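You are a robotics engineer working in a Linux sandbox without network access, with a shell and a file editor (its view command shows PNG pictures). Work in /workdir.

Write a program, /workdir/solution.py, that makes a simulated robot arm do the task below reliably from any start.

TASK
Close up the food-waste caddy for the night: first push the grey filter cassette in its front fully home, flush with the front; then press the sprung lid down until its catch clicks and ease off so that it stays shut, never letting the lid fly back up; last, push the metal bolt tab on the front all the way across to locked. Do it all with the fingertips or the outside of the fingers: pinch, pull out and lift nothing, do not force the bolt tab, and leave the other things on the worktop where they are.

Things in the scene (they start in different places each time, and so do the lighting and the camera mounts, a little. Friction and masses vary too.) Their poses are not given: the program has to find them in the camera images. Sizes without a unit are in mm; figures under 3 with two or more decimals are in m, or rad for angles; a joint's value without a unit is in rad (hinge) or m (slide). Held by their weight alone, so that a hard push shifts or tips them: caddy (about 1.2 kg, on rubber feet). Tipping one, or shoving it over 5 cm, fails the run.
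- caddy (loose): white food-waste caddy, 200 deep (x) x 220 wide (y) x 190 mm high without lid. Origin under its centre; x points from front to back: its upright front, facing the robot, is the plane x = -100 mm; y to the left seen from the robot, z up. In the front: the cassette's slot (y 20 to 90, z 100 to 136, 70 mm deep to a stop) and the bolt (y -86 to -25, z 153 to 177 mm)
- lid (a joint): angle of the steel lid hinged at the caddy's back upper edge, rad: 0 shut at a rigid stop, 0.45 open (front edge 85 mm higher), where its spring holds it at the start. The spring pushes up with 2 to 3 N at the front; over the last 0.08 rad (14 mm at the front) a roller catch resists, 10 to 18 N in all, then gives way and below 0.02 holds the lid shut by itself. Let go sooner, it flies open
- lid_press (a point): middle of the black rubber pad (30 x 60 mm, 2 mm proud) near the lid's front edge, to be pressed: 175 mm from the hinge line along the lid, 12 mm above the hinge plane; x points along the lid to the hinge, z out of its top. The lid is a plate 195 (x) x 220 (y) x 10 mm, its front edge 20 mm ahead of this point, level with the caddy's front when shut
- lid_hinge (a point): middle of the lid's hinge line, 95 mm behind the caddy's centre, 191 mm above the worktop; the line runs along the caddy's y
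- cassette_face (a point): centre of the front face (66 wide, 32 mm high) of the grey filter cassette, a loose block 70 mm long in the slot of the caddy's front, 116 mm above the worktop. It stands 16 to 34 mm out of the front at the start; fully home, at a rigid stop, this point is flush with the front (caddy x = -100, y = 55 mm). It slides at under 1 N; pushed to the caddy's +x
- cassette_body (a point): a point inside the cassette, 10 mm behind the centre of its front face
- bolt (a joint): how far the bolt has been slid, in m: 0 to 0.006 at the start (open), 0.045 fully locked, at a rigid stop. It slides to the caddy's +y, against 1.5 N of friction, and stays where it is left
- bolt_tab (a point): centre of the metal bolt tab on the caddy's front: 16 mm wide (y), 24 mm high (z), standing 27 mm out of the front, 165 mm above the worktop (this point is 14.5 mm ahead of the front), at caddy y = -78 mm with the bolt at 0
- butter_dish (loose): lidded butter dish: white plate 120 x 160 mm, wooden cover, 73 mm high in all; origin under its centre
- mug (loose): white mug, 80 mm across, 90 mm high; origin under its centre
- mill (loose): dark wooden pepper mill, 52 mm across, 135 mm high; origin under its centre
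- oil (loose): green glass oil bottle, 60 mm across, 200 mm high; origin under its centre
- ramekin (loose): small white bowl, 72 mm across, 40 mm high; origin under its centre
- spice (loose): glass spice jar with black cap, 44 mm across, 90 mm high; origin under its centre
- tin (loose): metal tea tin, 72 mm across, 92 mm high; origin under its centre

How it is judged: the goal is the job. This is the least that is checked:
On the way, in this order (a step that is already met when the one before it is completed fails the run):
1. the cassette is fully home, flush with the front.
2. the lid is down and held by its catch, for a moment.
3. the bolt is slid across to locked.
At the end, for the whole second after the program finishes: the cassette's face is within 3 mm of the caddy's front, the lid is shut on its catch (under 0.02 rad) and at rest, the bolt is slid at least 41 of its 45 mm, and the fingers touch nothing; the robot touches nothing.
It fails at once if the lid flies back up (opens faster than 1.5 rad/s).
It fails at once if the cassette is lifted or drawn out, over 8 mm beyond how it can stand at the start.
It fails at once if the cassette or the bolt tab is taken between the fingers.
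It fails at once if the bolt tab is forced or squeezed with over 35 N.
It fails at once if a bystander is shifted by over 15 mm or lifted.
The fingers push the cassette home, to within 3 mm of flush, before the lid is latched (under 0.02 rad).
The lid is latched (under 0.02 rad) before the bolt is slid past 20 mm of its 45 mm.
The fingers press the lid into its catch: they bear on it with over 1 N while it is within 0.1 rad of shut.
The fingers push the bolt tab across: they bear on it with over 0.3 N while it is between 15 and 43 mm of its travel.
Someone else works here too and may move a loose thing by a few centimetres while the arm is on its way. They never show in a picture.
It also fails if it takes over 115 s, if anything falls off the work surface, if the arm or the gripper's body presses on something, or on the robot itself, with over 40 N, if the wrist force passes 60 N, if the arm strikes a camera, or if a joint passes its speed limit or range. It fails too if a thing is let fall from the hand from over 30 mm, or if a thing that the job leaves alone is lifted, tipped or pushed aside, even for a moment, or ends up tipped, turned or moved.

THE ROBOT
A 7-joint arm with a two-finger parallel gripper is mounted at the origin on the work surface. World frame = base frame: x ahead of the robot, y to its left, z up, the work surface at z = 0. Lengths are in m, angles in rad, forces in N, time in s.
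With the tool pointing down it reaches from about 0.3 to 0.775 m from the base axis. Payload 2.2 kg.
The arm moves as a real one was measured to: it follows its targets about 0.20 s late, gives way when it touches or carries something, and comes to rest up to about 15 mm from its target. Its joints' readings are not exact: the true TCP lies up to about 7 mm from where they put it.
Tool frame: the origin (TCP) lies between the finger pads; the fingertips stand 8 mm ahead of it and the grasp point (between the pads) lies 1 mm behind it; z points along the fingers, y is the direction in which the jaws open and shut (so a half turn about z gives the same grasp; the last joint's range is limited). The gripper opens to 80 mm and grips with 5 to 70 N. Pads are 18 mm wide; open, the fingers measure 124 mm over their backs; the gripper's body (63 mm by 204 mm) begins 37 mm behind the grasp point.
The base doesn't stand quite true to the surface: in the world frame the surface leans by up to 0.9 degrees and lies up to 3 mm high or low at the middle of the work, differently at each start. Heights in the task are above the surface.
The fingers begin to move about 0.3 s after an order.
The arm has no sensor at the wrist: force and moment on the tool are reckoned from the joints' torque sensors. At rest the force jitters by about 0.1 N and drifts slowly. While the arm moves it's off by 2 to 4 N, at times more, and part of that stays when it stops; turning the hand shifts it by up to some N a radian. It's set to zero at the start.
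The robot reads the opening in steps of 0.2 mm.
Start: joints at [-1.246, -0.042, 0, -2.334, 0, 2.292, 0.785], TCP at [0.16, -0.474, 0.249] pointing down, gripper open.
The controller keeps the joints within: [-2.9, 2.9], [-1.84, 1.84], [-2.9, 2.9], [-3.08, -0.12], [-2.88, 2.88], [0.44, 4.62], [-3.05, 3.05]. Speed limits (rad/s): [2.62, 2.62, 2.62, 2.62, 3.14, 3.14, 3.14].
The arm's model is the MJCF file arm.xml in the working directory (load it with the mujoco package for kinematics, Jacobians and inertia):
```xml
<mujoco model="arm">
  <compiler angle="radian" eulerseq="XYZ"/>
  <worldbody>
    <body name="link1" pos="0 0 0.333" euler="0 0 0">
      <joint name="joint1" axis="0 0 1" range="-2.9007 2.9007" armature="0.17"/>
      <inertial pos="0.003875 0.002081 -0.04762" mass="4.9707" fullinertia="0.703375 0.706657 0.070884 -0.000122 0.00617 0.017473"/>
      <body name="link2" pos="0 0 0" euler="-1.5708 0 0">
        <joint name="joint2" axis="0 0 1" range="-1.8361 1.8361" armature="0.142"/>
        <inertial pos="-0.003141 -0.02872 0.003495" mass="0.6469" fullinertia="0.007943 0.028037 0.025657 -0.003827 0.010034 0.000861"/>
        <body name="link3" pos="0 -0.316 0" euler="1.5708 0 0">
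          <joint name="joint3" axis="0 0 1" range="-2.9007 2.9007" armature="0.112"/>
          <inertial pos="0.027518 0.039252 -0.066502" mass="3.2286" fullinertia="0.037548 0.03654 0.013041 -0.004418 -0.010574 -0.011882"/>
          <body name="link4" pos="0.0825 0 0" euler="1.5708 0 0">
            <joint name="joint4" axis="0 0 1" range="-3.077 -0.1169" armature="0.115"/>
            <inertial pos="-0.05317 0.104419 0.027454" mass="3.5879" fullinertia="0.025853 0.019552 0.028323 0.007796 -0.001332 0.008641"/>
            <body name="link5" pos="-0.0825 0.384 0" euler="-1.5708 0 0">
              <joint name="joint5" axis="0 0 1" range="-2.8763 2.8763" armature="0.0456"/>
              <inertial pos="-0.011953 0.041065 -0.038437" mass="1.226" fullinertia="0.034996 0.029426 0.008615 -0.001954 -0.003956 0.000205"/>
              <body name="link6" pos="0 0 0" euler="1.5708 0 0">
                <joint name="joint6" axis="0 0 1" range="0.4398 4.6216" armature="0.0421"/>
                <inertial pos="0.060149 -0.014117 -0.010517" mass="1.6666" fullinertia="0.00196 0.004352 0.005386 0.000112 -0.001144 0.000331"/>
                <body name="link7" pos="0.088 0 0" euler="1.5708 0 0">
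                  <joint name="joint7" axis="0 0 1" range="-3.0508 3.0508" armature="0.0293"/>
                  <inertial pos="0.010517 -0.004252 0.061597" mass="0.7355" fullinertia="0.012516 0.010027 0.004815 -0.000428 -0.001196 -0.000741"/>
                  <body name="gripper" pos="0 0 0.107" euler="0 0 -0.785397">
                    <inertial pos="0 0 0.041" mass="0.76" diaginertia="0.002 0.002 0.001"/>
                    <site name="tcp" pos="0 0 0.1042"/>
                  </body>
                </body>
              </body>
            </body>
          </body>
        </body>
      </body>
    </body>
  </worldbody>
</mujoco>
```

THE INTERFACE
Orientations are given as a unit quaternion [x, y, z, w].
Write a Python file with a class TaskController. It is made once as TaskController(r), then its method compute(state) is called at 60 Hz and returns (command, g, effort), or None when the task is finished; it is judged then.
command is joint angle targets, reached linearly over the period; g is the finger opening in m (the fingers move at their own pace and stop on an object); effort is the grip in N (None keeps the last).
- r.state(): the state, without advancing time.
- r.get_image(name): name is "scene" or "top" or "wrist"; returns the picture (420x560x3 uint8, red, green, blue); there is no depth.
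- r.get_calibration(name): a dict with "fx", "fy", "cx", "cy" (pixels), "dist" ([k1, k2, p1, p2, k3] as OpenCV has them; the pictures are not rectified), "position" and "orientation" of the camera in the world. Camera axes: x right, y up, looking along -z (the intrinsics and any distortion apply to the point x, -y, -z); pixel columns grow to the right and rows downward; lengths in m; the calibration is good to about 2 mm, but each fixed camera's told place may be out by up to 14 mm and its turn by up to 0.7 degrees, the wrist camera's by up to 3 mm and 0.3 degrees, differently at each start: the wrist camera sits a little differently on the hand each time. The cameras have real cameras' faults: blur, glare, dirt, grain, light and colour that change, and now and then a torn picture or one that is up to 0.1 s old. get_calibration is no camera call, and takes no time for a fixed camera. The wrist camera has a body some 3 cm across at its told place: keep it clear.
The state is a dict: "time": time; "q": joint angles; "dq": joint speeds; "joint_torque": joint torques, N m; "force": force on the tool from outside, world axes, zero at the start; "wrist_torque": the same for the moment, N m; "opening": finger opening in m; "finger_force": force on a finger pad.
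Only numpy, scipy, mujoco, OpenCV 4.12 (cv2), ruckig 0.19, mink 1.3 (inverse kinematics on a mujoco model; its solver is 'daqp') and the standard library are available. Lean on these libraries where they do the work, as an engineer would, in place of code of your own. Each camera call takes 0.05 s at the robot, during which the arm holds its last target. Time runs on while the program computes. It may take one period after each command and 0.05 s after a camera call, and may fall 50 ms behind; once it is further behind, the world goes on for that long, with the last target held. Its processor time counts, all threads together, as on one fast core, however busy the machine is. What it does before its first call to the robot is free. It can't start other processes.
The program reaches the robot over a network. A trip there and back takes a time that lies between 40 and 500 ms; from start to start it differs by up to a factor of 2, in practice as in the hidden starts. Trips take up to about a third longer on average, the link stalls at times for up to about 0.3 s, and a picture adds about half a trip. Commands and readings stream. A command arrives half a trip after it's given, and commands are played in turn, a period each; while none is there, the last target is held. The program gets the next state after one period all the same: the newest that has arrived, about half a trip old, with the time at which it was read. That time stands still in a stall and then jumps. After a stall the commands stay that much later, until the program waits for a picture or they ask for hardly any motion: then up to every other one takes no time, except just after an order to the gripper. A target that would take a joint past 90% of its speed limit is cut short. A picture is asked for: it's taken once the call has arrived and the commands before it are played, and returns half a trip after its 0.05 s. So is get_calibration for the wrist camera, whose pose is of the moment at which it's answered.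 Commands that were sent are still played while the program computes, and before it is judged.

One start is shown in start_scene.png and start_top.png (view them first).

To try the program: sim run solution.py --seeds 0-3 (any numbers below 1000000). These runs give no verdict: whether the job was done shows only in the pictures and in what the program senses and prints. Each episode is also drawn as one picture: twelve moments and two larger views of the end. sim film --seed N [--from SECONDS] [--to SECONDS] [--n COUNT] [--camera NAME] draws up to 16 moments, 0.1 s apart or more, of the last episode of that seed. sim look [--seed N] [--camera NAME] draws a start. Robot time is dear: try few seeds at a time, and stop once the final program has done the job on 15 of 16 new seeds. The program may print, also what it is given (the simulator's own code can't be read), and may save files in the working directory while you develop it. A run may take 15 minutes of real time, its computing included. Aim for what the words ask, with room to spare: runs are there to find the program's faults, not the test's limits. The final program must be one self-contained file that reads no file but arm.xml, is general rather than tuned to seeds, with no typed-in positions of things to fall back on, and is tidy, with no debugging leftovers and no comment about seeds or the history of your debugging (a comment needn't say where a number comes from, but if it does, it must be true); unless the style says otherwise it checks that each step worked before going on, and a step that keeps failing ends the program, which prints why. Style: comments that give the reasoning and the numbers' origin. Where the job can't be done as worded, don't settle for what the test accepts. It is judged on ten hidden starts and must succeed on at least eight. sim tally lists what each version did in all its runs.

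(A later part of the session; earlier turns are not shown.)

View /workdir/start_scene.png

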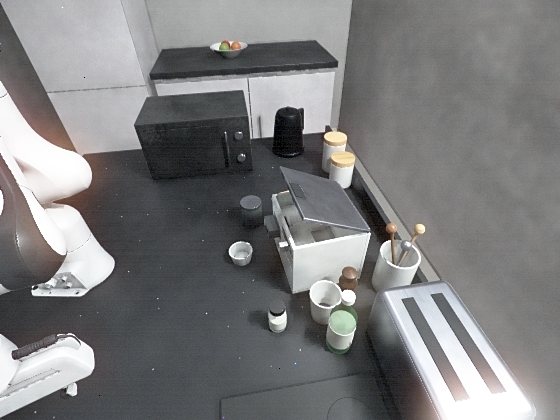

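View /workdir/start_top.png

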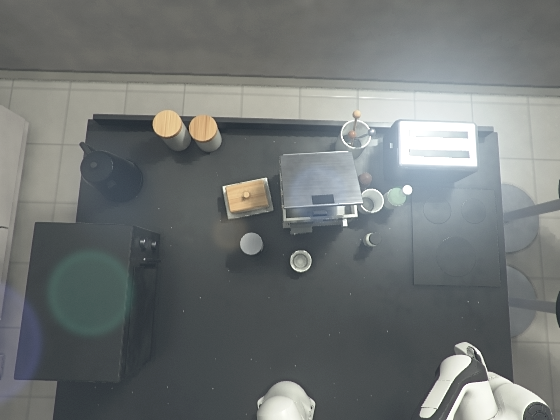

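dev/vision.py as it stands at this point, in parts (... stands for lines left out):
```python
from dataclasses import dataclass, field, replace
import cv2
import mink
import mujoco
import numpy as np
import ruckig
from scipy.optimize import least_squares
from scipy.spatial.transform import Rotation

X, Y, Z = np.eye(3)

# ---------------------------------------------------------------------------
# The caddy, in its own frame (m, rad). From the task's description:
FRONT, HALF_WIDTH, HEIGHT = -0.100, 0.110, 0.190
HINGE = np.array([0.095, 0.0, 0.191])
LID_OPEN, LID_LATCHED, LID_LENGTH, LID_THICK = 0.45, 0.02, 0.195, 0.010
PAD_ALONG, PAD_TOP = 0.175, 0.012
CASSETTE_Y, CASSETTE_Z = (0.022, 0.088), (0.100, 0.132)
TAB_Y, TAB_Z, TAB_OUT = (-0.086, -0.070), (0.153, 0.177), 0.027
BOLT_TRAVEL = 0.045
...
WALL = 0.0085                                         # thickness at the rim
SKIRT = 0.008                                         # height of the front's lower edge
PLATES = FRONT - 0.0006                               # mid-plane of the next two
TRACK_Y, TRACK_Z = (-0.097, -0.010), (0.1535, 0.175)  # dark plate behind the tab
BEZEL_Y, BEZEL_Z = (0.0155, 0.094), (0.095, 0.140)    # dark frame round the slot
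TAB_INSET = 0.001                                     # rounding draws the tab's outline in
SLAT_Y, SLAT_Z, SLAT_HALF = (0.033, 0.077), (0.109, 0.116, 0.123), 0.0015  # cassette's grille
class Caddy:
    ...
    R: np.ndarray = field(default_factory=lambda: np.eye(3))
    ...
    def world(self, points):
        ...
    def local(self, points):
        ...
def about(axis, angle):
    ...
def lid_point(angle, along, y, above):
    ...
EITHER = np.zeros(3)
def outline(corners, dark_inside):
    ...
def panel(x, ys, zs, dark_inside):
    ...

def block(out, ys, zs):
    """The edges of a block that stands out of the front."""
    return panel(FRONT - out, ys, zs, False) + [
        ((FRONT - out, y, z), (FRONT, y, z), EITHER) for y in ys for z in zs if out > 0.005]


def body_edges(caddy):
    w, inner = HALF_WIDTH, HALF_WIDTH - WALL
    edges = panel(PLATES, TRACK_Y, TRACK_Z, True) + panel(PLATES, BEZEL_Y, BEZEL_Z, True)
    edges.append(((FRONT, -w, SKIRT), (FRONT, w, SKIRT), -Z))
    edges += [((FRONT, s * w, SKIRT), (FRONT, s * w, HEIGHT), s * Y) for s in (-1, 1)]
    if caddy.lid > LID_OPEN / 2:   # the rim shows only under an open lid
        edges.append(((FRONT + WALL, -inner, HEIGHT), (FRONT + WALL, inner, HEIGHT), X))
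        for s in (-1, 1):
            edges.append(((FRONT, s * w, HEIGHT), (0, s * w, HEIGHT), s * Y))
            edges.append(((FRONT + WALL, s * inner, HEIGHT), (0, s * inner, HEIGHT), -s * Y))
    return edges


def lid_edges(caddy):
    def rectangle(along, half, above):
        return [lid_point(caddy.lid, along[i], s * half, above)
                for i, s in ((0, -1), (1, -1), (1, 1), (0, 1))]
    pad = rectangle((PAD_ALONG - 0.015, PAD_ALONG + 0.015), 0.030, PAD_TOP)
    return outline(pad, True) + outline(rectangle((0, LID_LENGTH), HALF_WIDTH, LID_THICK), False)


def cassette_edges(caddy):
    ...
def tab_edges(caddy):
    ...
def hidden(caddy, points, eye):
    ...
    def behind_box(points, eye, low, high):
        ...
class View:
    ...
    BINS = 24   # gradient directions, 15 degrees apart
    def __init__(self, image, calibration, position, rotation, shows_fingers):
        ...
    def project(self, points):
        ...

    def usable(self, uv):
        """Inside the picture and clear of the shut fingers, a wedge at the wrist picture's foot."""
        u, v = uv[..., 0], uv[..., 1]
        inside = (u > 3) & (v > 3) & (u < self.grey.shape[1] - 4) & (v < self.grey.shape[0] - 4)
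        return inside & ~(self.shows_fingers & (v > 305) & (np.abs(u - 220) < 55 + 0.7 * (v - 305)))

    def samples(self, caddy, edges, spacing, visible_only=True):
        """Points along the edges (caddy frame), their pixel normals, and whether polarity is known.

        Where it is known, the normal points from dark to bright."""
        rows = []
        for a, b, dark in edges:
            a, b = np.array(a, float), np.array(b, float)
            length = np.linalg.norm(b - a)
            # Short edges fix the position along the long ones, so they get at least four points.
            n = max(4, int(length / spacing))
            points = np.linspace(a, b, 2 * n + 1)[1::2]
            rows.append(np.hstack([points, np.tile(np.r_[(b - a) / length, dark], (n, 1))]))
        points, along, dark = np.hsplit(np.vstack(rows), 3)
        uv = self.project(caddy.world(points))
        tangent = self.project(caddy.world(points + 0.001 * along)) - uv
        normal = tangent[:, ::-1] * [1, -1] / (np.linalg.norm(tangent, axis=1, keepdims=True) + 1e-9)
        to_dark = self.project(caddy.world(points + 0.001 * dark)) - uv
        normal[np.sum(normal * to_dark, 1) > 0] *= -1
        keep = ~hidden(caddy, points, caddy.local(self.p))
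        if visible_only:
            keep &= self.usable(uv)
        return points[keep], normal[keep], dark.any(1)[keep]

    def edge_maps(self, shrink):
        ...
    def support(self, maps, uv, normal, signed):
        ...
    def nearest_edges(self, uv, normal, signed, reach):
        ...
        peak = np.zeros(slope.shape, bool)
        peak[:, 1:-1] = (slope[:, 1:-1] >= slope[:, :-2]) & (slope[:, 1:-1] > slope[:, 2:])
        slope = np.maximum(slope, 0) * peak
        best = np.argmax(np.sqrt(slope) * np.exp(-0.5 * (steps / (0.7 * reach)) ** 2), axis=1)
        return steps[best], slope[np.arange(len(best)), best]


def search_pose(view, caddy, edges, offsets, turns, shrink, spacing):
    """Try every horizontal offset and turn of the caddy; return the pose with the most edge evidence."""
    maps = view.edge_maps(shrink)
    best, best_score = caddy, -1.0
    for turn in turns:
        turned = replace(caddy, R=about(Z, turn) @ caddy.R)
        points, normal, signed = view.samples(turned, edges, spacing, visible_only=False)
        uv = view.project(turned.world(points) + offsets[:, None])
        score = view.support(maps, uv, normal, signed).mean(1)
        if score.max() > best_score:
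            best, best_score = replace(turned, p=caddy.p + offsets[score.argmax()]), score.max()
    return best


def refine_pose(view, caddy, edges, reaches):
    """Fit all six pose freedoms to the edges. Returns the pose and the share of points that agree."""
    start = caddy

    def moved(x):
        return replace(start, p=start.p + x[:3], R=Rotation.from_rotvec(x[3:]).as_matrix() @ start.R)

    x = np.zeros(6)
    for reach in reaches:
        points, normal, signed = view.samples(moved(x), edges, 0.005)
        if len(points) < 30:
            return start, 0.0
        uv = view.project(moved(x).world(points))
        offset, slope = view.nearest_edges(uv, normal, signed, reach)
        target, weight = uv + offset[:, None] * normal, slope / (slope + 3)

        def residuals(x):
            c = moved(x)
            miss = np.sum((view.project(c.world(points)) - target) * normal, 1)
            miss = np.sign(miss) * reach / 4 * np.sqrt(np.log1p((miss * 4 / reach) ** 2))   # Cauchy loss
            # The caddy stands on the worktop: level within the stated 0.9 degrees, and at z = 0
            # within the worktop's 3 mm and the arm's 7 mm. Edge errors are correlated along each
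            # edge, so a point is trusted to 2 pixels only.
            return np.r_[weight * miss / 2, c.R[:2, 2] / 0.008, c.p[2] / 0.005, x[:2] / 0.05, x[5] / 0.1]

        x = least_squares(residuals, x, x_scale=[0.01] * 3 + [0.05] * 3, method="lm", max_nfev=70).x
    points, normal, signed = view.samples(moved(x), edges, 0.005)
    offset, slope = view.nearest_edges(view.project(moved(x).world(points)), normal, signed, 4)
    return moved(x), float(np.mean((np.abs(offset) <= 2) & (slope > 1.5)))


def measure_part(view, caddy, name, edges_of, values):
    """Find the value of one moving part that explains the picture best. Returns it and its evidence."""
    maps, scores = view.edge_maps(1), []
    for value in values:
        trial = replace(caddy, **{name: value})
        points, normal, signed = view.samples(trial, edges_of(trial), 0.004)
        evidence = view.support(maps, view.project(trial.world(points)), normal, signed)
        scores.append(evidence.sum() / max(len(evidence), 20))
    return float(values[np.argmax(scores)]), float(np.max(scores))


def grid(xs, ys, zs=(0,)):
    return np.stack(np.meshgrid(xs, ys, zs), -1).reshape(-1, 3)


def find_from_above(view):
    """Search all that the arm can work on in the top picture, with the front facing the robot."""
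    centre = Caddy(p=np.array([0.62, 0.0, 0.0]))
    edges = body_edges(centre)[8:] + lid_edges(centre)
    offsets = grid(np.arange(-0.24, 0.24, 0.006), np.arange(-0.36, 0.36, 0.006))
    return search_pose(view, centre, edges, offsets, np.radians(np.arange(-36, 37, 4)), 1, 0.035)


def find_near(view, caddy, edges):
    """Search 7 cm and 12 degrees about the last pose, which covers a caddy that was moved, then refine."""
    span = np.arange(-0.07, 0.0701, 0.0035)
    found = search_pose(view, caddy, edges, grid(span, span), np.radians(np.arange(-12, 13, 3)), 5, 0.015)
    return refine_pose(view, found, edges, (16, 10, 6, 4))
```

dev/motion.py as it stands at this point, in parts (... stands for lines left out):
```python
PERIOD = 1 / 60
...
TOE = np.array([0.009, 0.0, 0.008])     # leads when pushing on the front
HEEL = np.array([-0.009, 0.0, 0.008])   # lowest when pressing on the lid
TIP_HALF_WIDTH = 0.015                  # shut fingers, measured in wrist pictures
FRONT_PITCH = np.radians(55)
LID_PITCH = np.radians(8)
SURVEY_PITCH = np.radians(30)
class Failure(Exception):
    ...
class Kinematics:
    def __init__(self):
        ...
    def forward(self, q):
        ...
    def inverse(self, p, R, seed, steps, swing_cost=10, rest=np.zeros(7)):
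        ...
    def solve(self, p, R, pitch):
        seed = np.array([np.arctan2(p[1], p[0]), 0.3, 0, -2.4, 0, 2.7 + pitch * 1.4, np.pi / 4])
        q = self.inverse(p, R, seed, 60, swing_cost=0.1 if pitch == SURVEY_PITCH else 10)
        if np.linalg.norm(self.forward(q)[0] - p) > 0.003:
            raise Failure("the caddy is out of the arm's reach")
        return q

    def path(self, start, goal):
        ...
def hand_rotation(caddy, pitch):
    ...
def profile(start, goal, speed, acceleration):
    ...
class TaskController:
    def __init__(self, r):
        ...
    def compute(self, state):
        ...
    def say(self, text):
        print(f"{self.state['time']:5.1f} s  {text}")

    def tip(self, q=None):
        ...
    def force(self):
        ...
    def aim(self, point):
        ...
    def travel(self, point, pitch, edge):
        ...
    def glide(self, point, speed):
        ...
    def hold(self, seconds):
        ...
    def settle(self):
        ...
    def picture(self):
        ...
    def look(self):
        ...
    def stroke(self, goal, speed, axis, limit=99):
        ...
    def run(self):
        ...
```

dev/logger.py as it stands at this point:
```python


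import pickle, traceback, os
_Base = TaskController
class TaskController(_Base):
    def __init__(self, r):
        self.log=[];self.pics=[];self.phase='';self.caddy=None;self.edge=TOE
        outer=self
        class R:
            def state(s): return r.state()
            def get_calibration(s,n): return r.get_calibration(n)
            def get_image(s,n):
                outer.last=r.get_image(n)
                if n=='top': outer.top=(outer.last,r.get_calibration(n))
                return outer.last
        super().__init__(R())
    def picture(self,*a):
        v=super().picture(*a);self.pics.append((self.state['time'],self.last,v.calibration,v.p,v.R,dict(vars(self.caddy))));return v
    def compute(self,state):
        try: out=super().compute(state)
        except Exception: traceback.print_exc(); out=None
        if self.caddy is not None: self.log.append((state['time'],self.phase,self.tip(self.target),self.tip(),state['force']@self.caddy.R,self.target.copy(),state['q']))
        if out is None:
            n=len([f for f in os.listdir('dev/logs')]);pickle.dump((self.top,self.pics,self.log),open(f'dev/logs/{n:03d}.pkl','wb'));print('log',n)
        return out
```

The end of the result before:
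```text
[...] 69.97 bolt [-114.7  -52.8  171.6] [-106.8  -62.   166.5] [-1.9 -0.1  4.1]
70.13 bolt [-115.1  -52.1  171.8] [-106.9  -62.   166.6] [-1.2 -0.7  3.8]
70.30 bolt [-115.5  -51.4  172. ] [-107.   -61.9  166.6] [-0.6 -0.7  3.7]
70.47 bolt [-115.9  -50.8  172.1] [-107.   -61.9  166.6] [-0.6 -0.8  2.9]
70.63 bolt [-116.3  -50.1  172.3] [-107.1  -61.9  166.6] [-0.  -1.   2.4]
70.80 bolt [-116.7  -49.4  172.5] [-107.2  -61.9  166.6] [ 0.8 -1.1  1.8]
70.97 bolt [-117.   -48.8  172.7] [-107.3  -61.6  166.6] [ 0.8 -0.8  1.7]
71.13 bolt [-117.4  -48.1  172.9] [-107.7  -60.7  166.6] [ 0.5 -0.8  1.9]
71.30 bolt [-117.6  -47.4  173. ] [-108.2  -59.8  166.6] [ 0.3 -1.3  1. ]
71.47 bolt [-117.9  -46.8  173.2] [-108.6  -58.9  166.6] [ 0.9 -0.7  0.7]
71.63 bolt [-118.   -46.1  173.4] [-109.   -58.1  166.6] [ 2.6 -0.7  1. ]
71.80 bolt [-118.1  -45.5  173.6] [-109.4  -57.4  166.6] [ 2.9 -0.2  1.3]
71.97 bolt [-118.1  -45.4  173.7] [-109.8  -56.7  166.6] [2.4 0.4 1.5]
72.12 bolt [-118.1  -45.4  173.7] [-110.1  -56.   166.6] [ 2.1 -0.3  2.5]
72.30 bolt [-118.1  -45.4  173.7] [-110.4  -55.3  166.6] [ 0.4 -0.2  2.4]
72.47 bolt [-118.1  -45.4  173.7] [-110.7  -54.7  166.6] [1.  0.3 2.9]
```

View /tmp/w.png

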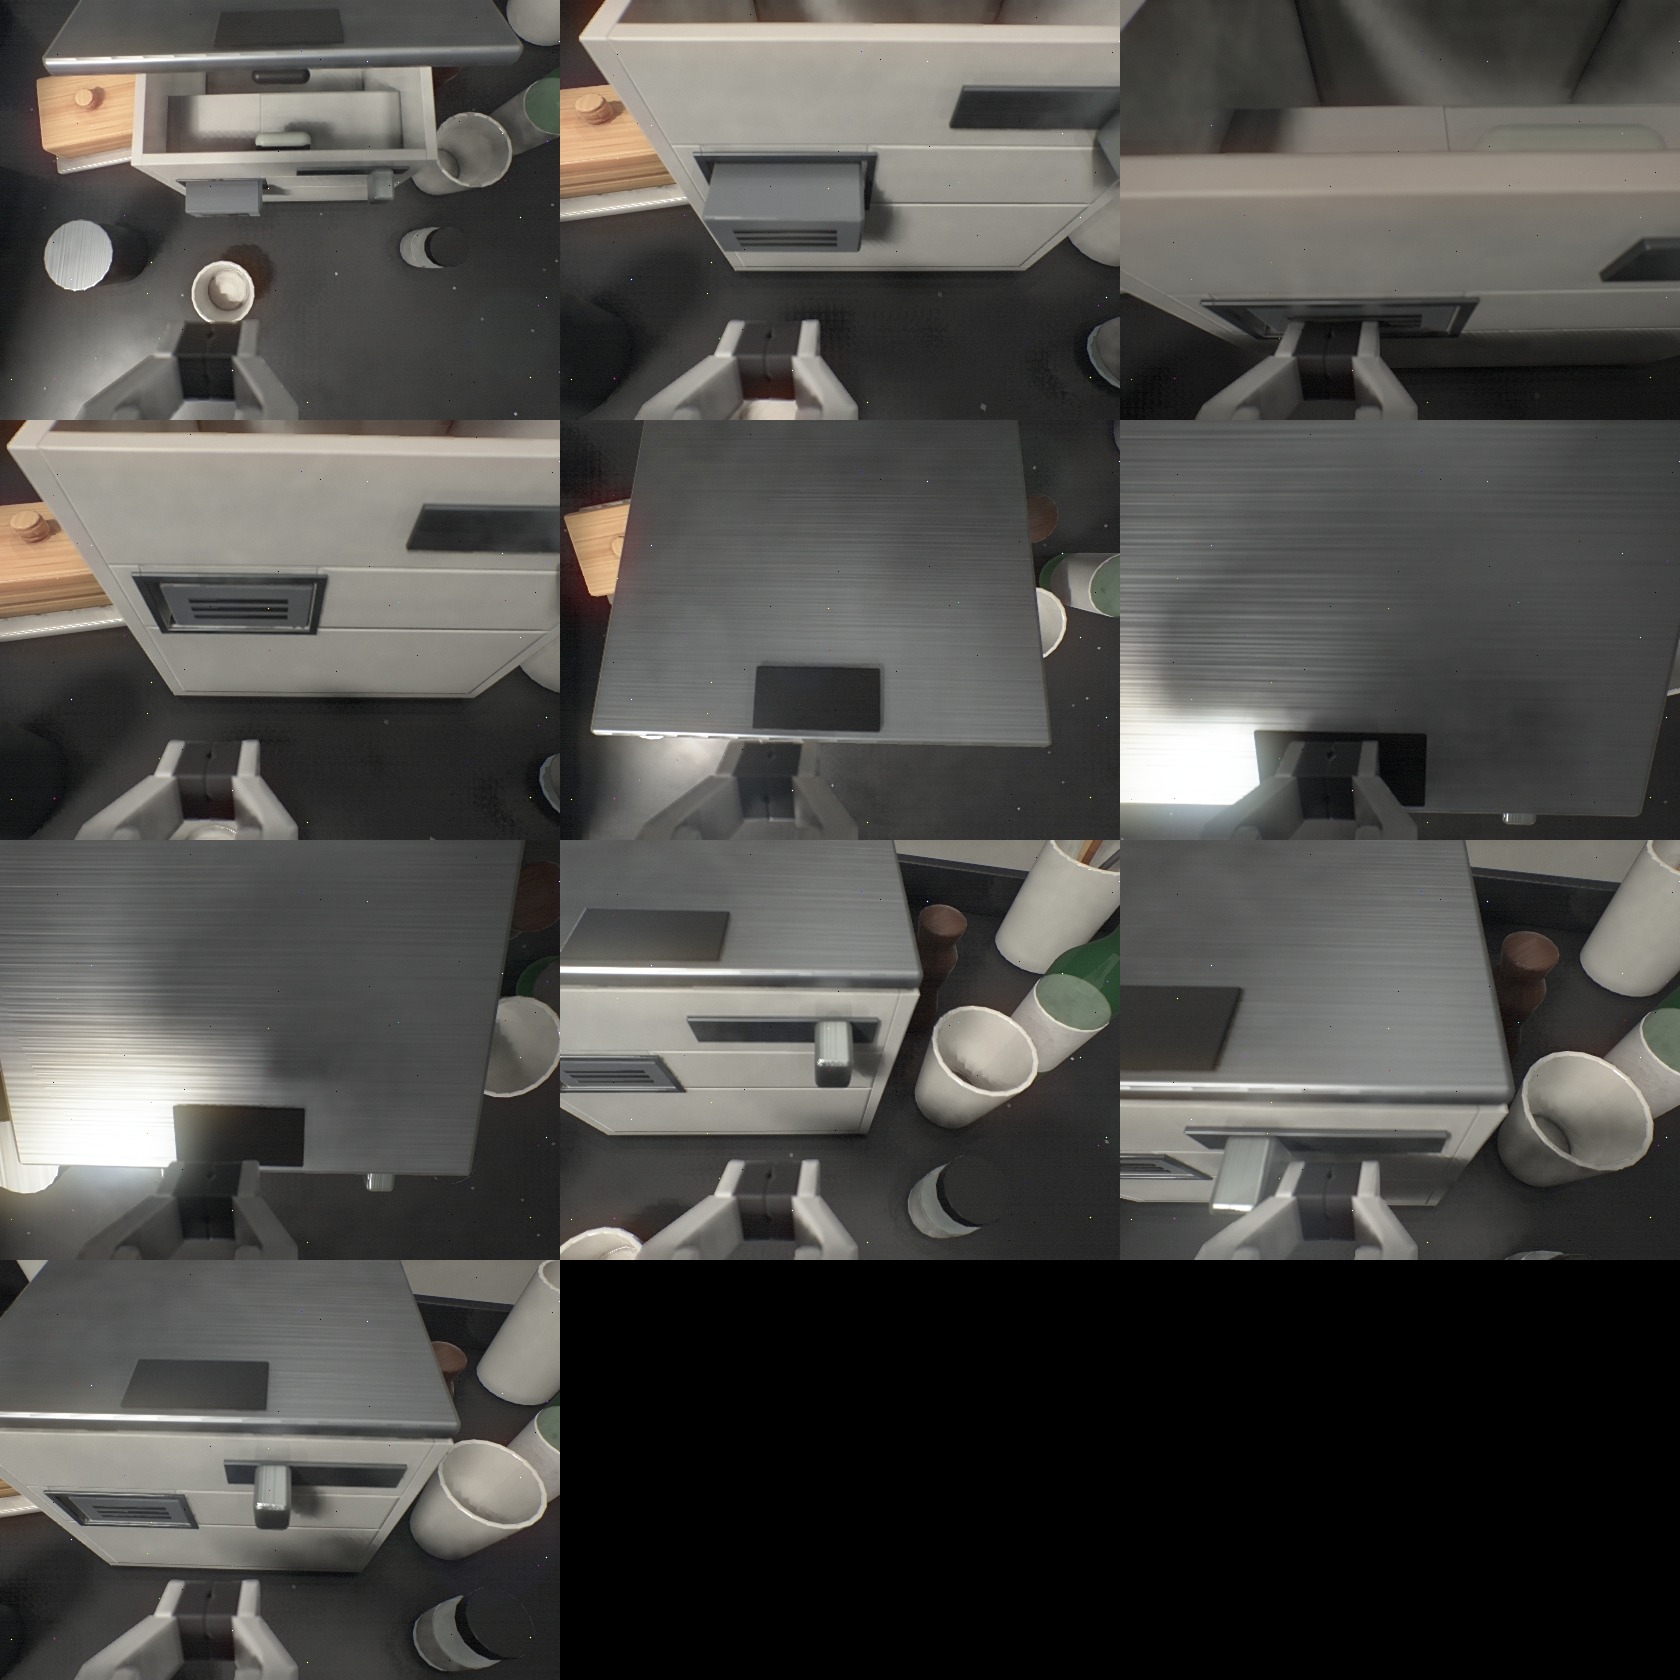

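```bash
cd /workdir; python - <<'E'
v=open('dev/vision.py').read()
head='''"""Close up the food-waste caddy: cassette home, lid latched, bolt across.

Seeing. A wire-frame model of the caddy is matched to edges in the pictures.
The top camera finds it to a few centimetres. Before each push the wrist camera
measures it again from close by, through the same joint readings that steer the
fingers, so most of the readings' 7 mm error cancels and a caddy that someone
has moved is followed. After each push the wrist camera checks the result.

Touching. The fingers stay shut, so nothing can get between them. The force
estimate is off by 2 to 4 N in motion, which is about what it takes to shift
the caddy. The arm, though, is a soft spring (measured: about 0.75 N/mm) with
smooth joint readings. So a stop is felt as the fingertip falling behind its
target, and limiting that lag limits the force, however slow the link is.
"""
'''
v=head+v
v=v.replace('''def body_edges(caddy):
    w, inner = HALF_WIDTH, HALF_WIDTH - WALL
    edges = panel(PLATES, TRACK_Y, TRACK_Z, True) + panel(PLATES, BEZEL_Y, BEZEL_Z, True)
    edges.append(((FRONT, -w, SKIRT), (FRONT, w, SKIRT), -Z))
''','''def body_edges(caddy):
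    w, inner = HALF_WIDTH, HALF_WIDTH - WALL
    edges = [((FRONT, -w, SKIRT), (FRONT, w, SKIRT), -Z)]
''')
v=v.replace('''def lid_edges(caddy):''','''def plate_edges():
    return panel(PLATES, TRACK_Y, TRACK_Z, True) + panel(PLATES, BEZEL_Y, BEZEL_Z, True)


def lid_edges(caddy):''')
a=v.index('def search_pose');b=v.index('def refine_pose')
v=v[:a]+'''def search_pose(view, caddy, edges, xs, ys, turns, shrink, spacing):
    """Try every horizontal offset and turn; return the pose with the most edge evidence, and that."""
    maps = view.edge_maps(shrink)
    offsets = np.stack(np.meshgrid(xs, ys, [0]), -1).reshape(-1, 3)
    best, best_score = caddy, 0.0
    for turn in np.radians(turns):
        turned = replace(caddy, R=about(Z, turn) @ caddy.R)
        points, normal, signed = view.samples(turned, edges, spacing, in_picture_only=False)
        uv = view.project(turned.world(points) + offsets[:, None])
        score = view.support(maps, uv, normal, signed).mean(1)
        if score.max() > best_score:
            best, best_score = replace(turned, p=caddy.p + offsets[score.argmax()]), score.max()
    return best, best_score


'''+v[b:]
v=v.replace('visible_only','in_picture_only')
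v=v[:v.index('def measure_part')]+'''def find_from_above(view):
    """Search the whole stretch of worktop where the arm could work on a front that faces it."""
    caddy = Caddy(p=0.6 * X)   # only fixes which edges show and which way they run
    # Steps of 6 mm and 4 degrees move no edge by more than about two pixels in this picture.
    return search_pose(view, caddy, body_edges(caddy) + lid_edges(caddy), np.arange(-0.22, 0.26, 0.006),
                       np.arange(-0.36, 0.36, 0.006), np.arange(-36, 37, 4), shrink=1, spacing=0.035)


def find_near(view, caddy):
    """Search about the last pose, then refine. Returns the pose and the share of edges that agree.

    7 cm covers the top camera's error (up to 3 cm) and a move of a few centimetres."""
    edges = body_edges(caddy) + plate_edges() + lid_edges(caddy)
    span = np.arange(-0.07, 0.0701, 0.0035)
    found, _ = search_pose(view, caddy, edges, span, span, np.arange(-15, 16, 3), shrink=5, spacing=0.015)
    fits = [refine_pose(view, start, edges, reaches=(16, 10, 6, 4)) for start in (found, caddy)]
    return max(fits, key=lambda fit: fit[1])


PARTS = {"cassette": (cassette_edges, np.arange(-0.002, 0.044, 0.0005)),
         "lid": (lid_edges, np.arange(0, 0.5, 0.005)),
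         "bolt": (tab_edges, np.arange(-0.002, 0.050, 0.0005))}


def measure_part(view, caddy, name):
    """Find the value of one moving part that explains the picture best. Returns it and its evidence."""
    edges_of, values = PARTS[name]
    maps, scores = view.edge_maps(1), []
    for value in values:
        trial = replace(caddy, **{name: value})
        points, normal, signed = view.samples(trial, edges_of(trial), 0.004)
        evidence = view.support(maps, view.project(trial.world(points)), normal, signed)
        scores.append(evidence.sum() / max(len(evidence), 20))   # a few stray points cannot win
    return float(values[np.argmax(scores)]), float(np.max(scores))
'''
open('dev/vision.py','w').write(v)
E
cat > dev/motion.py <<'E'


# ---------------------------------------------------------------------------
# The hand is always pitched forward from straight down, camera side up, so one known edge of the
# fingertips (18 mm wide, 8 mm beyond the TCP) does the touching. In the tool frame:
TOE = np.array([0.009, 0.0, 0.008])     # leads when working on the front
HEEL = np.array([-0.009, 0.0, 0.008])   # is lowest when pressing the lid


@dataclass(frozen=True)
class Stance:
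    pitch: float
    edge: np.ndarray
    swing_cost: float = 10   # IK weight on the hand's sideways swing (about the tool's x)

    def rotation(self, caddy):
        return caddy.R @ about(Y, -self.pitch) @ np.diag([1.0, -1.0, -1.0])


# At 55 degrees the gripper's body stays 25 mm and the camera 30 mm from the front, and the body's
# underside stays some 20 mm above the things that stand there (up to 92 mm high).
AT_FRONT = Stance(np.radians(55), TOE)
# Nearly upright, the body clears the lid even where the open lid rises towards the robot.
ON_LID = Stance(np.radians(8), HEEL)
# In between, the hand lines up with the forearm: a singularity, where swing must be left free.
IN_TRANSIT = Stance(np.radians(30), TOE, swing_cost=0.1)


class Failure(Exception):
    """The job cannot go on."""


class Setback(Exception):
    """One attempt at a step did not work."""


def profile(start, goal, speed, acceleration):
    """Jerk-limited samples, a 60 Hz period apart, along the straight line from start to goal."""
    start, goal = np.asarray(start, float), np.asarray(goal, float)
    length = np.linalg.norm(goal - start) + 1e-9
    request, path = ruckig.InputParameter(1), ruckig.Trajectory(1)
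    request.current_position, request.target_position = [0.0], [length]
    request.max_velocity, request.max_acceleration = [speed], [acceleration]
    request.max_jerk = [5 * acceleration]
    ruckig.Ruckig(1).calculate(request, path)
    for t in np.arange(PERIOD, path.duration + PERIOD, PERIOD):
        yield start + (goal - start) * path.at_time(min(t, path.duration))[0][0] / length


class Kinematics:
    def __init__(self):
        model = mujoco.MjModel.from_xml_path("arm.xml")
        self.config = mink.Configuration(model)
        self.limits = [mink.ConfigurationLimit(model, min_distance_from_limits=0.05)]
        self.hand = mink.FrameTask("tcp", "site", position_cost=100, orientation_cost=10)
        # A weak pull on joints 3 and 5 keeps the elbow up and the wrist from flipping over.
        self.posture = mink.PostureTask(model, [0, 0, 0.2, 0, 0.1, 0, 0])

    def forward(self, q):
        self.config.update(q)
        pose = self.config.get_transform_frame_to_world("tcp", "site")
        return pose.translation(), pose.rotation().as_matrix()

    def inverse(self, p, R, seed, steps, swing_cost=10, rest=np.zeros(7)):
        self.config.update(seed)
        self.posture.set_target(rest)
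        self.hand.set_orientation_cost([swing_cost, 10, 10])
        self.hand.set_target(mink.SE3.from_rotation_and_translation(mink.SO3.from_matrix(R), p))
        for _ in range(steps):
            step = mink.solve_ik(self.config, [self.hand, self.posture], 1.0, "daqp",
                                 damping=0.1, limits=self.limits)
            self.config.integrate_inplace(step, min(1.0, 0.2 / (np.abs(step).max() + 1e-9)))
        return self.config.q

    def solve(self, p, R, stance):
        # Joint 6 starts on the side of the singularity (pi) on which this pitch lies.
        guess = np.array([np.arctan2(p[1], p[0]), 0.3, 0, -2.4, 0, 2.7 + 1.4 * stance.pitch, np.pi / 4])
        q = self.inverse(p, R, guess, 60, stance.swing_cost)
        if np.linalg.norm(self.forward(q)[0] - p) > 0.003:
            raise Failure("the caddy is out of the arm's reach")
        return q

    def path(self, start, goal):
        """A joint-space move, which crosses the singularity safely, bent to keep the TCP straight."""
        middle = (start + goal) / 2
        on_line = (self.forward(start)[0] + self.forward(goal)[0]) / 2
        bend = self.inverse(on_line, self.forward(middle)[1], middle, 10, 1, rest=middle) - middle
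        span = np.abs(goal - start).max() + 1e-6
        for s in profile(0, 1, 0.9 / span, 1.8 / span):   # 0.9 rad/s: a third of the speed limit
            yield start + s * (goal - start) + 4 * s * (1 - s) * bend


# ---------------------------------------------------------------------------
# Places for the touching edge of the fingertips, in the caddy's frame.
# Higher than the open lid (285 mm), so safe even with the caddy only roughly known.
OVERLOOK = np.array([FRONT - 0.070, 0.0, 0.320])
# The cassette is pushed in its middle; from its viewpoint the toe is 31 mm clear of it at worst.
CASSETTE_VIEW = np.array([FRONT - 0.065, 0.056, 0.130])
CASSETTE_HOME = np.array([FRONT, 0.056, 0.118])
# With the heel 5 mm ahead of the pad's middle, all of the fingertip is over the pad.
PRESS_ALONG = PAD_ALONG + 0.005
LID_VIEW = lid_point(LID_OPEN, PRESS_ALONG, 0, PAD_TOP) + 0.040 * Z
# The tab is pushed with the side of a fingertip. The shut tips are 30 mm across and flare from
# 18 mm back (measured in wrist pictures). Toe high on the tab and 13 mm off the front, the tab's
# outer corner meets the straight part and cannot wedge on the flare.
TIP_HALF_WIDTH = 0.017   # 15 mm, and 2 mm for the hand's sag and the start of the flare
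BOLT_LOCKED = np.array([FRONT - 0.013, TAB_Y[0] + BOLT_TRAVEL - TIP_HALF_WIDTH, 0.173])
BOLT_ENTRY = BOLT_LOCKED - (BOLT_TRAVEL + 0.012) * Y   # 12 mm beside the fully open tab
BOLT_TRANSIT = np.array([FRONT - 0.060, -0.030, 0.270])
BOLT_VIEW = np.array([FRONT - 0.055, -0.070, 0.185])
FINAL_VIEW = np.array([FRONT - 0.065, -0.015, 0.195])   # shows cassette, lid and tab together

ATTEMPTS = 3
GOOD_FIT, USABLE_FIT = 0.8, 0.6   # share of the model's edges found in a wrist picture


class TaskController:
    """The job is one generator, which yields once for each command."""

    def __init__(self, r):
        self.kin = Kinematics()
        self.r = r
        self.state = r.state()
        self.target = np.array(self.state["q"])
        self.opening = 0.0
        self.stance = IN_TRANSIT
        self.caddy = None
        self.view = None
        # The wrist camera's place on the hand, worked out once while the arm is at rest.
        self.wrist = r.get_calibration("wrist")
        p, R = self.kin.forward(self.target)
        self.mount_p = (self.wrist["position"] - p) @ R
        self.mount_R = R.T @ Rotation.from_quat(self.wrist["orientation"]).as_matrix()
        self.job = self.run()

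    def compute(self, state):
        self.state = state
        try:
            next(self.job)
        except StopIteration:
            return None
        except Failure as failure:
            self.say(f"giving up: {failure}")
            return None
        return self.target.copy(), self.opening, 20.0

    def say(self, text):
        print(f"{self.state['time']:5.1f} s  {text}")

    # -- Seeing ---------------------------------------------------------------
    def locate_from_above(self):
        top = self.r.get_calibration("top")
        pose = np.array(top["position"]), Rotation.from_quat(top["orientation"]).as_matrix()
        found = []
        for _ in range(ATTEMPTS):
            found.append(find_from_above(View(self.r.get_image("top"), top, *pose, shows_fingers=False)))
            if found[-1][1] > 0.5:   # measured: the caddy scores about 0.6, clutter under 0.4
                break
        self.caddy, score = max(found, key=lambda fit: fit[1])
        if score < 0.4:
            raise Failure("no caddy found in the top picture")

    def picture(self):
        image = self.r.get_image("wrist")
        self.state = self.r.state()
        p, R = self.kin.forward(self.state["q"])
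        return View(image, self.wrist, p + R @ self.mount_p, R @ self.mount_R, shows_fingers=True)

    def look(self, lid_angles=None):
        """Measure the caddy's pose afresh, and which of the given angles its lid has.

        Returns how far the place where the fingers work has shifted against the last estimate."""
        yield from self.hold(0.7)   # the arm's 0.2 s lag dies away, and a stale picture does no harm
        fits = []
        for _ in range(ATTEMPTS + 1):   # a picture may be torn or blurred
            view = self.picture()
            fits += [(*find_near(view, replace(self.caddy, lid=angle)), view)
                     for angle in lid_angles or [self.caddy.lid]]
            caddy, share, self.view = max(fits, key=lambda fit: fit[1])
            if share >= GOOD_FIT:
                break
        if share < USABLE_FIT:
            raise Failure("the caddy cannot be made out in the wrist picture")
        here = self.tip()
        shift = np.linalg.norm(caddy.world(here) - self.caddy.world(here))
        self.caddy = caddy
        return shift

    def measure(self, part):
        value, evidence = measure_part(self.view, self.caddy, part)
        if evidence < 0.2:   # measured: about 0.5 for a part in view, 0.1 for one that is not
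            raise Setback(f"the {part} cannot be made out")
        self.caddy = replace(self.caddy, **{part: value})
        return value

    # -- Moving ---------------------------------------------------------------
    def tip(self, q=None):
        """The touching edge in the caddy's frame: as measured, or for the given joint angles."""
        p, R = self.kin.forward(self.state["q"] if q is None else q)
        return self.caddy.local(p + R @ self.stance.edge)

    def lag(self):
        return self.tip(self.target) - self.tip()

    def force(self):
        return self.state["force"] @ self.caddy.R

    def aim(self, point, R):
        self.target = self.kin.inverse(self.caddy.world(point) - R @ self.stance.edge, R, self.target, 2)

    def hold(self, seconds):
        for _ in range(round(seconds / PERIOD)):
            yield

    def settle(self):
        """Wait until the state shows the arm at rest after all commands so far."""
        yield from self.hold(0.55)
        self.r.get_calibration("wrist")   # is answered only once those commands have been played
        self.state = self.r.state()

    def travel(self, point, stance):
        self.stance, R = stance, stance.rotation(self.caddy)
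        goal = self.kin.solve(self.caddy.world(point) - R @ stance.edge, R, stance)
        for self.target in self.kin.path(self.target, goal):
            yield

    def take_station(self, point, stance):
        """Go to a viewpoint and measure the caddy; follow it if it is not where it was."""
        for _ in range(ATTEMPTS):
            yield from self.travel(point, stance)
            shift = yield from self.look()
            if shift < 0.015:   # the joint readings' error alone explains up to twice 7 mm
                return
            self.say(f"the caddy is {1000 * shift:.0f} mm from where it was thought to be; following")
        raise Failure("the caddy's pose does not settle")

    def glide(self, point, speed):
        """Move the target in a straight line, the hand's orientation kept."""
        R = self.kin.forward(self.target)[1]
        for p in profile(self.tip(self.target), point, speed, 0.25):
            self.aim(p, R)
            yield

    def stroke(self, goal, axis, speed, beyond=0.0, until=lambda: False):
        """Move the target along an axis to `beyond` past the goal, or until the condition holds.

        Meanwhile the real fingertip is steered onto the line through the goal, as the arm can be
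        15 mm off. The gain of 0.8/s is stable with a second's delay. Misses under 2.5 mm are let
        be: in contact, friction holds the finger, and correcting them would only build up force."""
        start, R = self.tip(self.target), self.kin.forward(self.target)[1]
        steer, force = np.zeros(3), self.force()
        for s in profile(0, (goal - start) @ axis + beyond, speed, 0.15):
            if until():
                return
            if np.linalg.norm(self.force() - force) > 12:   # well over the estimate's own error
                raise Setback("the fingers met something unexpected")
            miss = goal - self.tip()
            miss -= axis * (miss @ axis)
            steer += 0.8 * PERIOD * (miss - np.clip(miss, -0.0025, 0.0025))
            self.aim(start + s * axis + np.clip(steer, -0.015, 0.015), R)
            yield

    def push_to_stop(self, stop, axis):
        """Push a sliding part along an axis until it meets its rigid stop, expected at `stop`."""
        # Quickly to a little short of it, where the lag is that of friction alone.
        yield from self.stroke(stop, axis, 0.020, beyond=-0.004)
        yield from self.settle()
        free = self.lag() @ axis

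        def excess():
            return self.lag() @ axis - free

        # At 3.5 mm/s the delay of the link and arm (measured: 0.7 s) adds 2.5 mm of lag. At 4 mm
        # the finger has stalled and presses with 3 N; the caddy was seen to slip at 5 N. A stall of
        # the link looks the same for a moment, so the lag has to last.
        for _ in range(ATTEMPTS):
            yield from self.stroke(stop, axis, 0.0035, beyond=free + 0.012, until=lambda: excess() > 0.004)
            yield from self.settle()
            if excess() > 0.002:
                return

    def follow_lid(self, start, end, offset, speed):
        """Move along the arc of the lid's pad, so that the finger does not rub towards the edge."""
        R = self.kin.forward(self.target)[1]
        for angle in profile(start, end, speed, 0.8):
            self.aim(lid_point(angle, PRESS_ALONG, 0, PAD_TOP) + offset, R)
            yield

    # -- The three steps. Each leaves the hand clear and raises Setback if it did not work. --
    def push_cassette(self):
        yield from self.take_station(CASSETTE_VIEW, AT_FRONT)
        try:
            yield from self.glide(CASSETTE_HOME - 0.048 * X, 0.05)
            yield from self.push_to_stop(CASSETTE_HOME, X)
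        except Setback as setback:
            self.say(setback)
        yield from self.glide(CASSETTE_HOME - 0.020 * X, 0.06)
        yield from self.glide(CASSETTE_VIEW, 0.08)
        yield from self.look()
        out = self.measure("cassette")
        if out > 0.0015:   # half of what is allowed
            raise Setback(f"the cassette still stands {1000 * out:.1f} mm out")
        self.say(f"cassette home ({1000 * out:.1f} mm out)")

    def press_lid(self):
        yield from self.take_station(LID_VIEW, ON_LID)
        # The arc starts 0.06 rad (11 mm) above the open lid; there the arm's own error is taken out.
        above = LID_OPEN + 0.06
        yield from self.glide(lid_point(above, PRESS_ALONG, 0, PAD_TOP) + self.lag() * [1, 1, 0], 0.05)
        yield from self.settle()
        offset, rest = self.lag(), self.force()
        yield from self.follow_lid(above, 0.08, offset, 0.25)
        # On straight down through the catch. It stalls the finger 14 mm above shut and then lets
        # it drop, so being within 6 mm of shut is the click. The catch needs at most 18 N.
        shut = lid_point(0, PRESS_ALONG, 0, PAD_TOP)
        start, R = self.tip(self.target), self.kin.forward(self.target)[1]
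        for depth in profile(0, 0.065, 0.011, 0.1):
            if self.tip()[2] < shut[2] + 0.006 or (self.force() - rest)[2] > 28:
                break
            self.aim(start - depth * Z, R)
            yield
        yield from self.hold(0.4)
        # Ease off and rise along the arc to above fully open. Were the lid not latched, it would
        # ride up under the finger at 0.4 rad/s, far below the 1.5 rad/s of flying up.
        yield from self.glide(shut + offset, 0.025)
        yield from self.follow_lid(0, above, offset, 0.4)
        yield from self.glide(LID_VIEW, 0.08)
        yield from self.look(lid_angles=[0.0, LID_OPEN])
        if self.caddy.lid > LID_LATCHED:
            raise Setback("the lid came back up")
        self.say("lid latched")

    def slide_bolt(self):
        yield from self.take_station(BOLT_VIEW, AT_FRONT)
        outside = -0.030 * X   # from the bolt's line to 16 mm clear of the tab
        try:
            yield from self.glide(BOLT_ENTRY + outside, 0.08)
            yield from self.stroke(BOLT_ENTRY, X, 0.03)
            yield from self.settle()
            # Friction leaves the arm some 5 mm short; the sideways motion frees about half of that.
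            yield from self.stroke(BOLT_ENTRY, X, 0.02, beyond=0.5 * self.lag()[0])
            yield from self.push_to_stop(BOLT_LOCKED, Y)
        except Setback as setback:
            self.say(setback)
        # First off the tab sideways, so as not to drag on it, then out.
        beside = self.tip() - 0.010 * Y
        yield from self.glide(beside, 0.04)
        yield from self.glide(beside - 0.040 * X, 0.08)
        yield from self.glide(FINAL_VIEW, 0.08)
        yield from self.look()
        slid = self.measure("bolt")
        if slid < BOLT_TRAVEL - 0.0025:   # 41 mm are needed; the picture is good to about 1 mm
            raise Setback(f"the bolt is only {1000 * slid:.1f} mm across")
        self.say(f"bolt locked ({1000 * slid:.1f} mm across)")

    def attempt(self, step):
        for _ in range(ATTEMPTS):
            try:
                return (yield from step())
            except Setback as setback:
                self.say(setback)
        raise Failure(f"{step.__name__} failed {ATTEMPTS} times")

    def run(self):
        self.locate_from_above()
        yield from self.travel(OVERLOOK, IN_TRANSIT)
        yield from self.look()
        if self.state["opening"] > 0.003:
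            raise Failure("the fingers did not shut")
        yield from self.attempt(self.push_cassette)
        yield from self.travel(OVERLOOK, IN_TRANSIT)
        yield from self.attempt(self.press_lid)
        yield from self.travel(BOLT_TRANSIT, IN_TRANSIT)
        yield from self.attempt(self.slide_bolt)
        out, angle = (measure_part(self.view, self.caddy, part)[0] for part in ("cassette", "lid"))
        self.say(f"finished; last picture: cassette {1000 * out:.1f} mm out, lid at {angle:.3f} rad")
        self.opening = 0.01   # the fingers end touching nothing, not even each other
        yield from self.hold(1.0)
E
sed -i 's|^X, Y, Z = np.eye(3)|X, Y, Z = np.eye(3)\nPERIOD = 1 / 60|' dev/vision.py
python - <<'E'
s=open('/workdir/dev/logger.py').read()
s=s.replace(";self.edge=TOE","").replace("self.phase,","self.stance.pitch,")
s+='''    def look(self,*a,**k):
        n=len(self.pics);sh=yield from super().look(*a,**k);c=self.caddy
        self.say(f"   look {np.round(c.p*1e3,1)} {np.round(np.degrees(Rotation.from_matrix(c.R).as_rotvec()),1)} shift {sh*1e3:.1f} pics {len(self.pics)-n}");return sh
    def push_to_stop(self,stop,axis):
        yield from super().push_to_stop(stop,axis);self.say(f"   stop miss {np.round((self.tip()-stop)*1e3,1)} lag {np.round(self.lag()*1e3,1)}")
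'''
open('/workdir/dev/logger.py','w').write(s)
E
cat > dev/build.sh <<'E'
cat dev/vision.py dev/motion.py > solution.py; cat solution.py dev/logger.py > dev/try.py
E
sh dev/build.sh; sim run dev/try.py --seeds 2-4
```

```text
seed 2: ran (66.49 s, 2.43 s of it while the program computed)
  peaks (forces smoothed over 0.04 s; joint_speed as a share of its limit): {'wrist_N': 21.78, 'joint_speed': 0.35}
  printed:
      4.9 s     look [649.1 -54.6   4.6] [ 0.3 -0.9 -9.9] shift 12.0 pics 1
      8.8 s     look [648.  -43.2   2. ] [ 1.5 -0.6 -9.4] shift 7.5 pics 1
     18.6 s     stop miss [ 1.2  1.2 -0.2] lag [ 9.5 -1.  -1.4]
     22.0 s     look [ 6.48e+02 -4.38e+01  5.00e-01] [ 1.1 -0.3 -9.5] shift 1.6 pics 1
     22.0 s  cassette home (1.0 mm out)
     27.4 s     look [647.4 -57.5   0.9] [  0.2  -0.5 -10.5] shift 7.6 pics 1
     41.6 s     look [ 6.48e+02 -5.77e+01 -1.00e-01] [  0.1  -0.7 -10.2] shift 1.1 pics 1
     41.6 s  lid latched
     46.8 s     look [649.  -46.4   3.8] [ 0.4 -0.9 -9.4] shift 9.0 pics 1
     58.7 s     stop miss [ 2.5 -0.7 -0.2] lag [ 0.6  5.8 -0.3]
     63.1 s     look [649.  -42.9   2.6] [ 1.1 -0.7 -9. ] shift 1.0 pics 1
     63.1 s  bolt locked (44.0 mm across)
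     63.1 s  finished; last picture: cassette 0.0 mm out, lid at 0.000 rad
    log 2
seed 3: ran (76.58 s, 3.71 s of it while the program computed)
  peaks (forces smoothed over 0.04 s; joint_speed as a share of its limit): {'wrist_N': 22.15, 'joint_speed': 0.35}
  printed:
      4.9 s     look [640.9 -69.    5.7] [ 0.2 -1.4  1.6] shift 15.2 pics 1
     11.9 s     look [638.7 -59.3   2.8] [ 1.2 -0.9  2.1] shift 6.1 pics 4
     21.0 s     stop miss [-0.3  0.9  0. ] lag [ 8.2  1.1 -2.4]
     27.4 s     look [638.6 -59.6   1.6] [ 0.6 -0.7  2. ] shift 1.9 pics 4
     27.4 s  cassette home (1.0 mm out)
     35.8 s     look [637.6 -74.9   1. ] [-0.3 -0.3  0.4] shift 8.4 pics 4
     50.3 s     look [639.1 -72.9   0.9] [-0.  -0.6  1.2] shift 0.6 pics 1
     50.3 s  lid latched
     55.5 s     look [637.6 -60.7   4.5] [ 0.8 -1.1  2.5] shift 6.3 pics 1
     68.6 s     stop miss [ 0.7  0.8 -3.6] lag [-5.2  7.6  9.6]
     73.2 s     look [638.1 -59.1   4.2] [ 0.9 -1.3  2.6] shift 1.3 pics 1
     73.2 s  bolt locked (44.5 mm across)
     73.2 s  finished; last picture: cassette -0.5 mm out, lid at 0.000 rad
    log 3
seed 4: ran (66.65 s, 2.34 s of it while the program computed)
  peaks (forces smoothed over 0.04 s; joint_speed as a share of its limit): {'wrist_N': 20.7, 'joint_speed': 0.35}
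  printed:
      5.0 s     look [686.4   3.2   8.6] [-0.3 -0.7 -9.8] shift 17.5 pics 1
      8.8 s     look [685.  13.   7.] [ 0.6  0.2 -9.1] shift 6.0 pics 1
     18.0 s     stop miss [-1.4  0.4  0.1] lag [10.2  0.  -1.2]
     21.4 s     look [685.3  13.1   6.1] [ 0.8  0.1 -9.1] shift 1.0 pics 1
     21.4 s  cassette home (0.5 mm out)
     26.8 s     look [685.3  -1.4   4.3] [ -0.5  -0.3 -10.3] shift 6.4 pics 1
     40.9 s     look [6.853e+02 6.000e-01 2.000e+00] [ -0.   -0.2 -10.2] shift 2.3 pics 1
     40.9 s  lid latched
     46.1 s     look [685.4  12.3   8.4] [ 0.7 -0.2 -9. ] shift 8.1 pics 1
     58.9 s     stop miss [-1.2  0.9  0. ] lag [ 4.9  6.9 -0.1]
     63.4 s     look [686.1  13.2   7.3] [ 0.6 -0.2 -9. ] shift 1.7 pics 1
     63.4 s  bolt locked (45.0 mm across)
     63.4 s  finished; last picture: cassette -0.5 mm out, lid at 0.000 rad
    log 1
seed 2 drawn, picture: /workdir/pics/film_7_2.png
seed 3 drawn, picture: /workdir/pics/film_7_3.png
seed 4 drawn, picture: /workdir/pics/film_7_4.png
3 run
```

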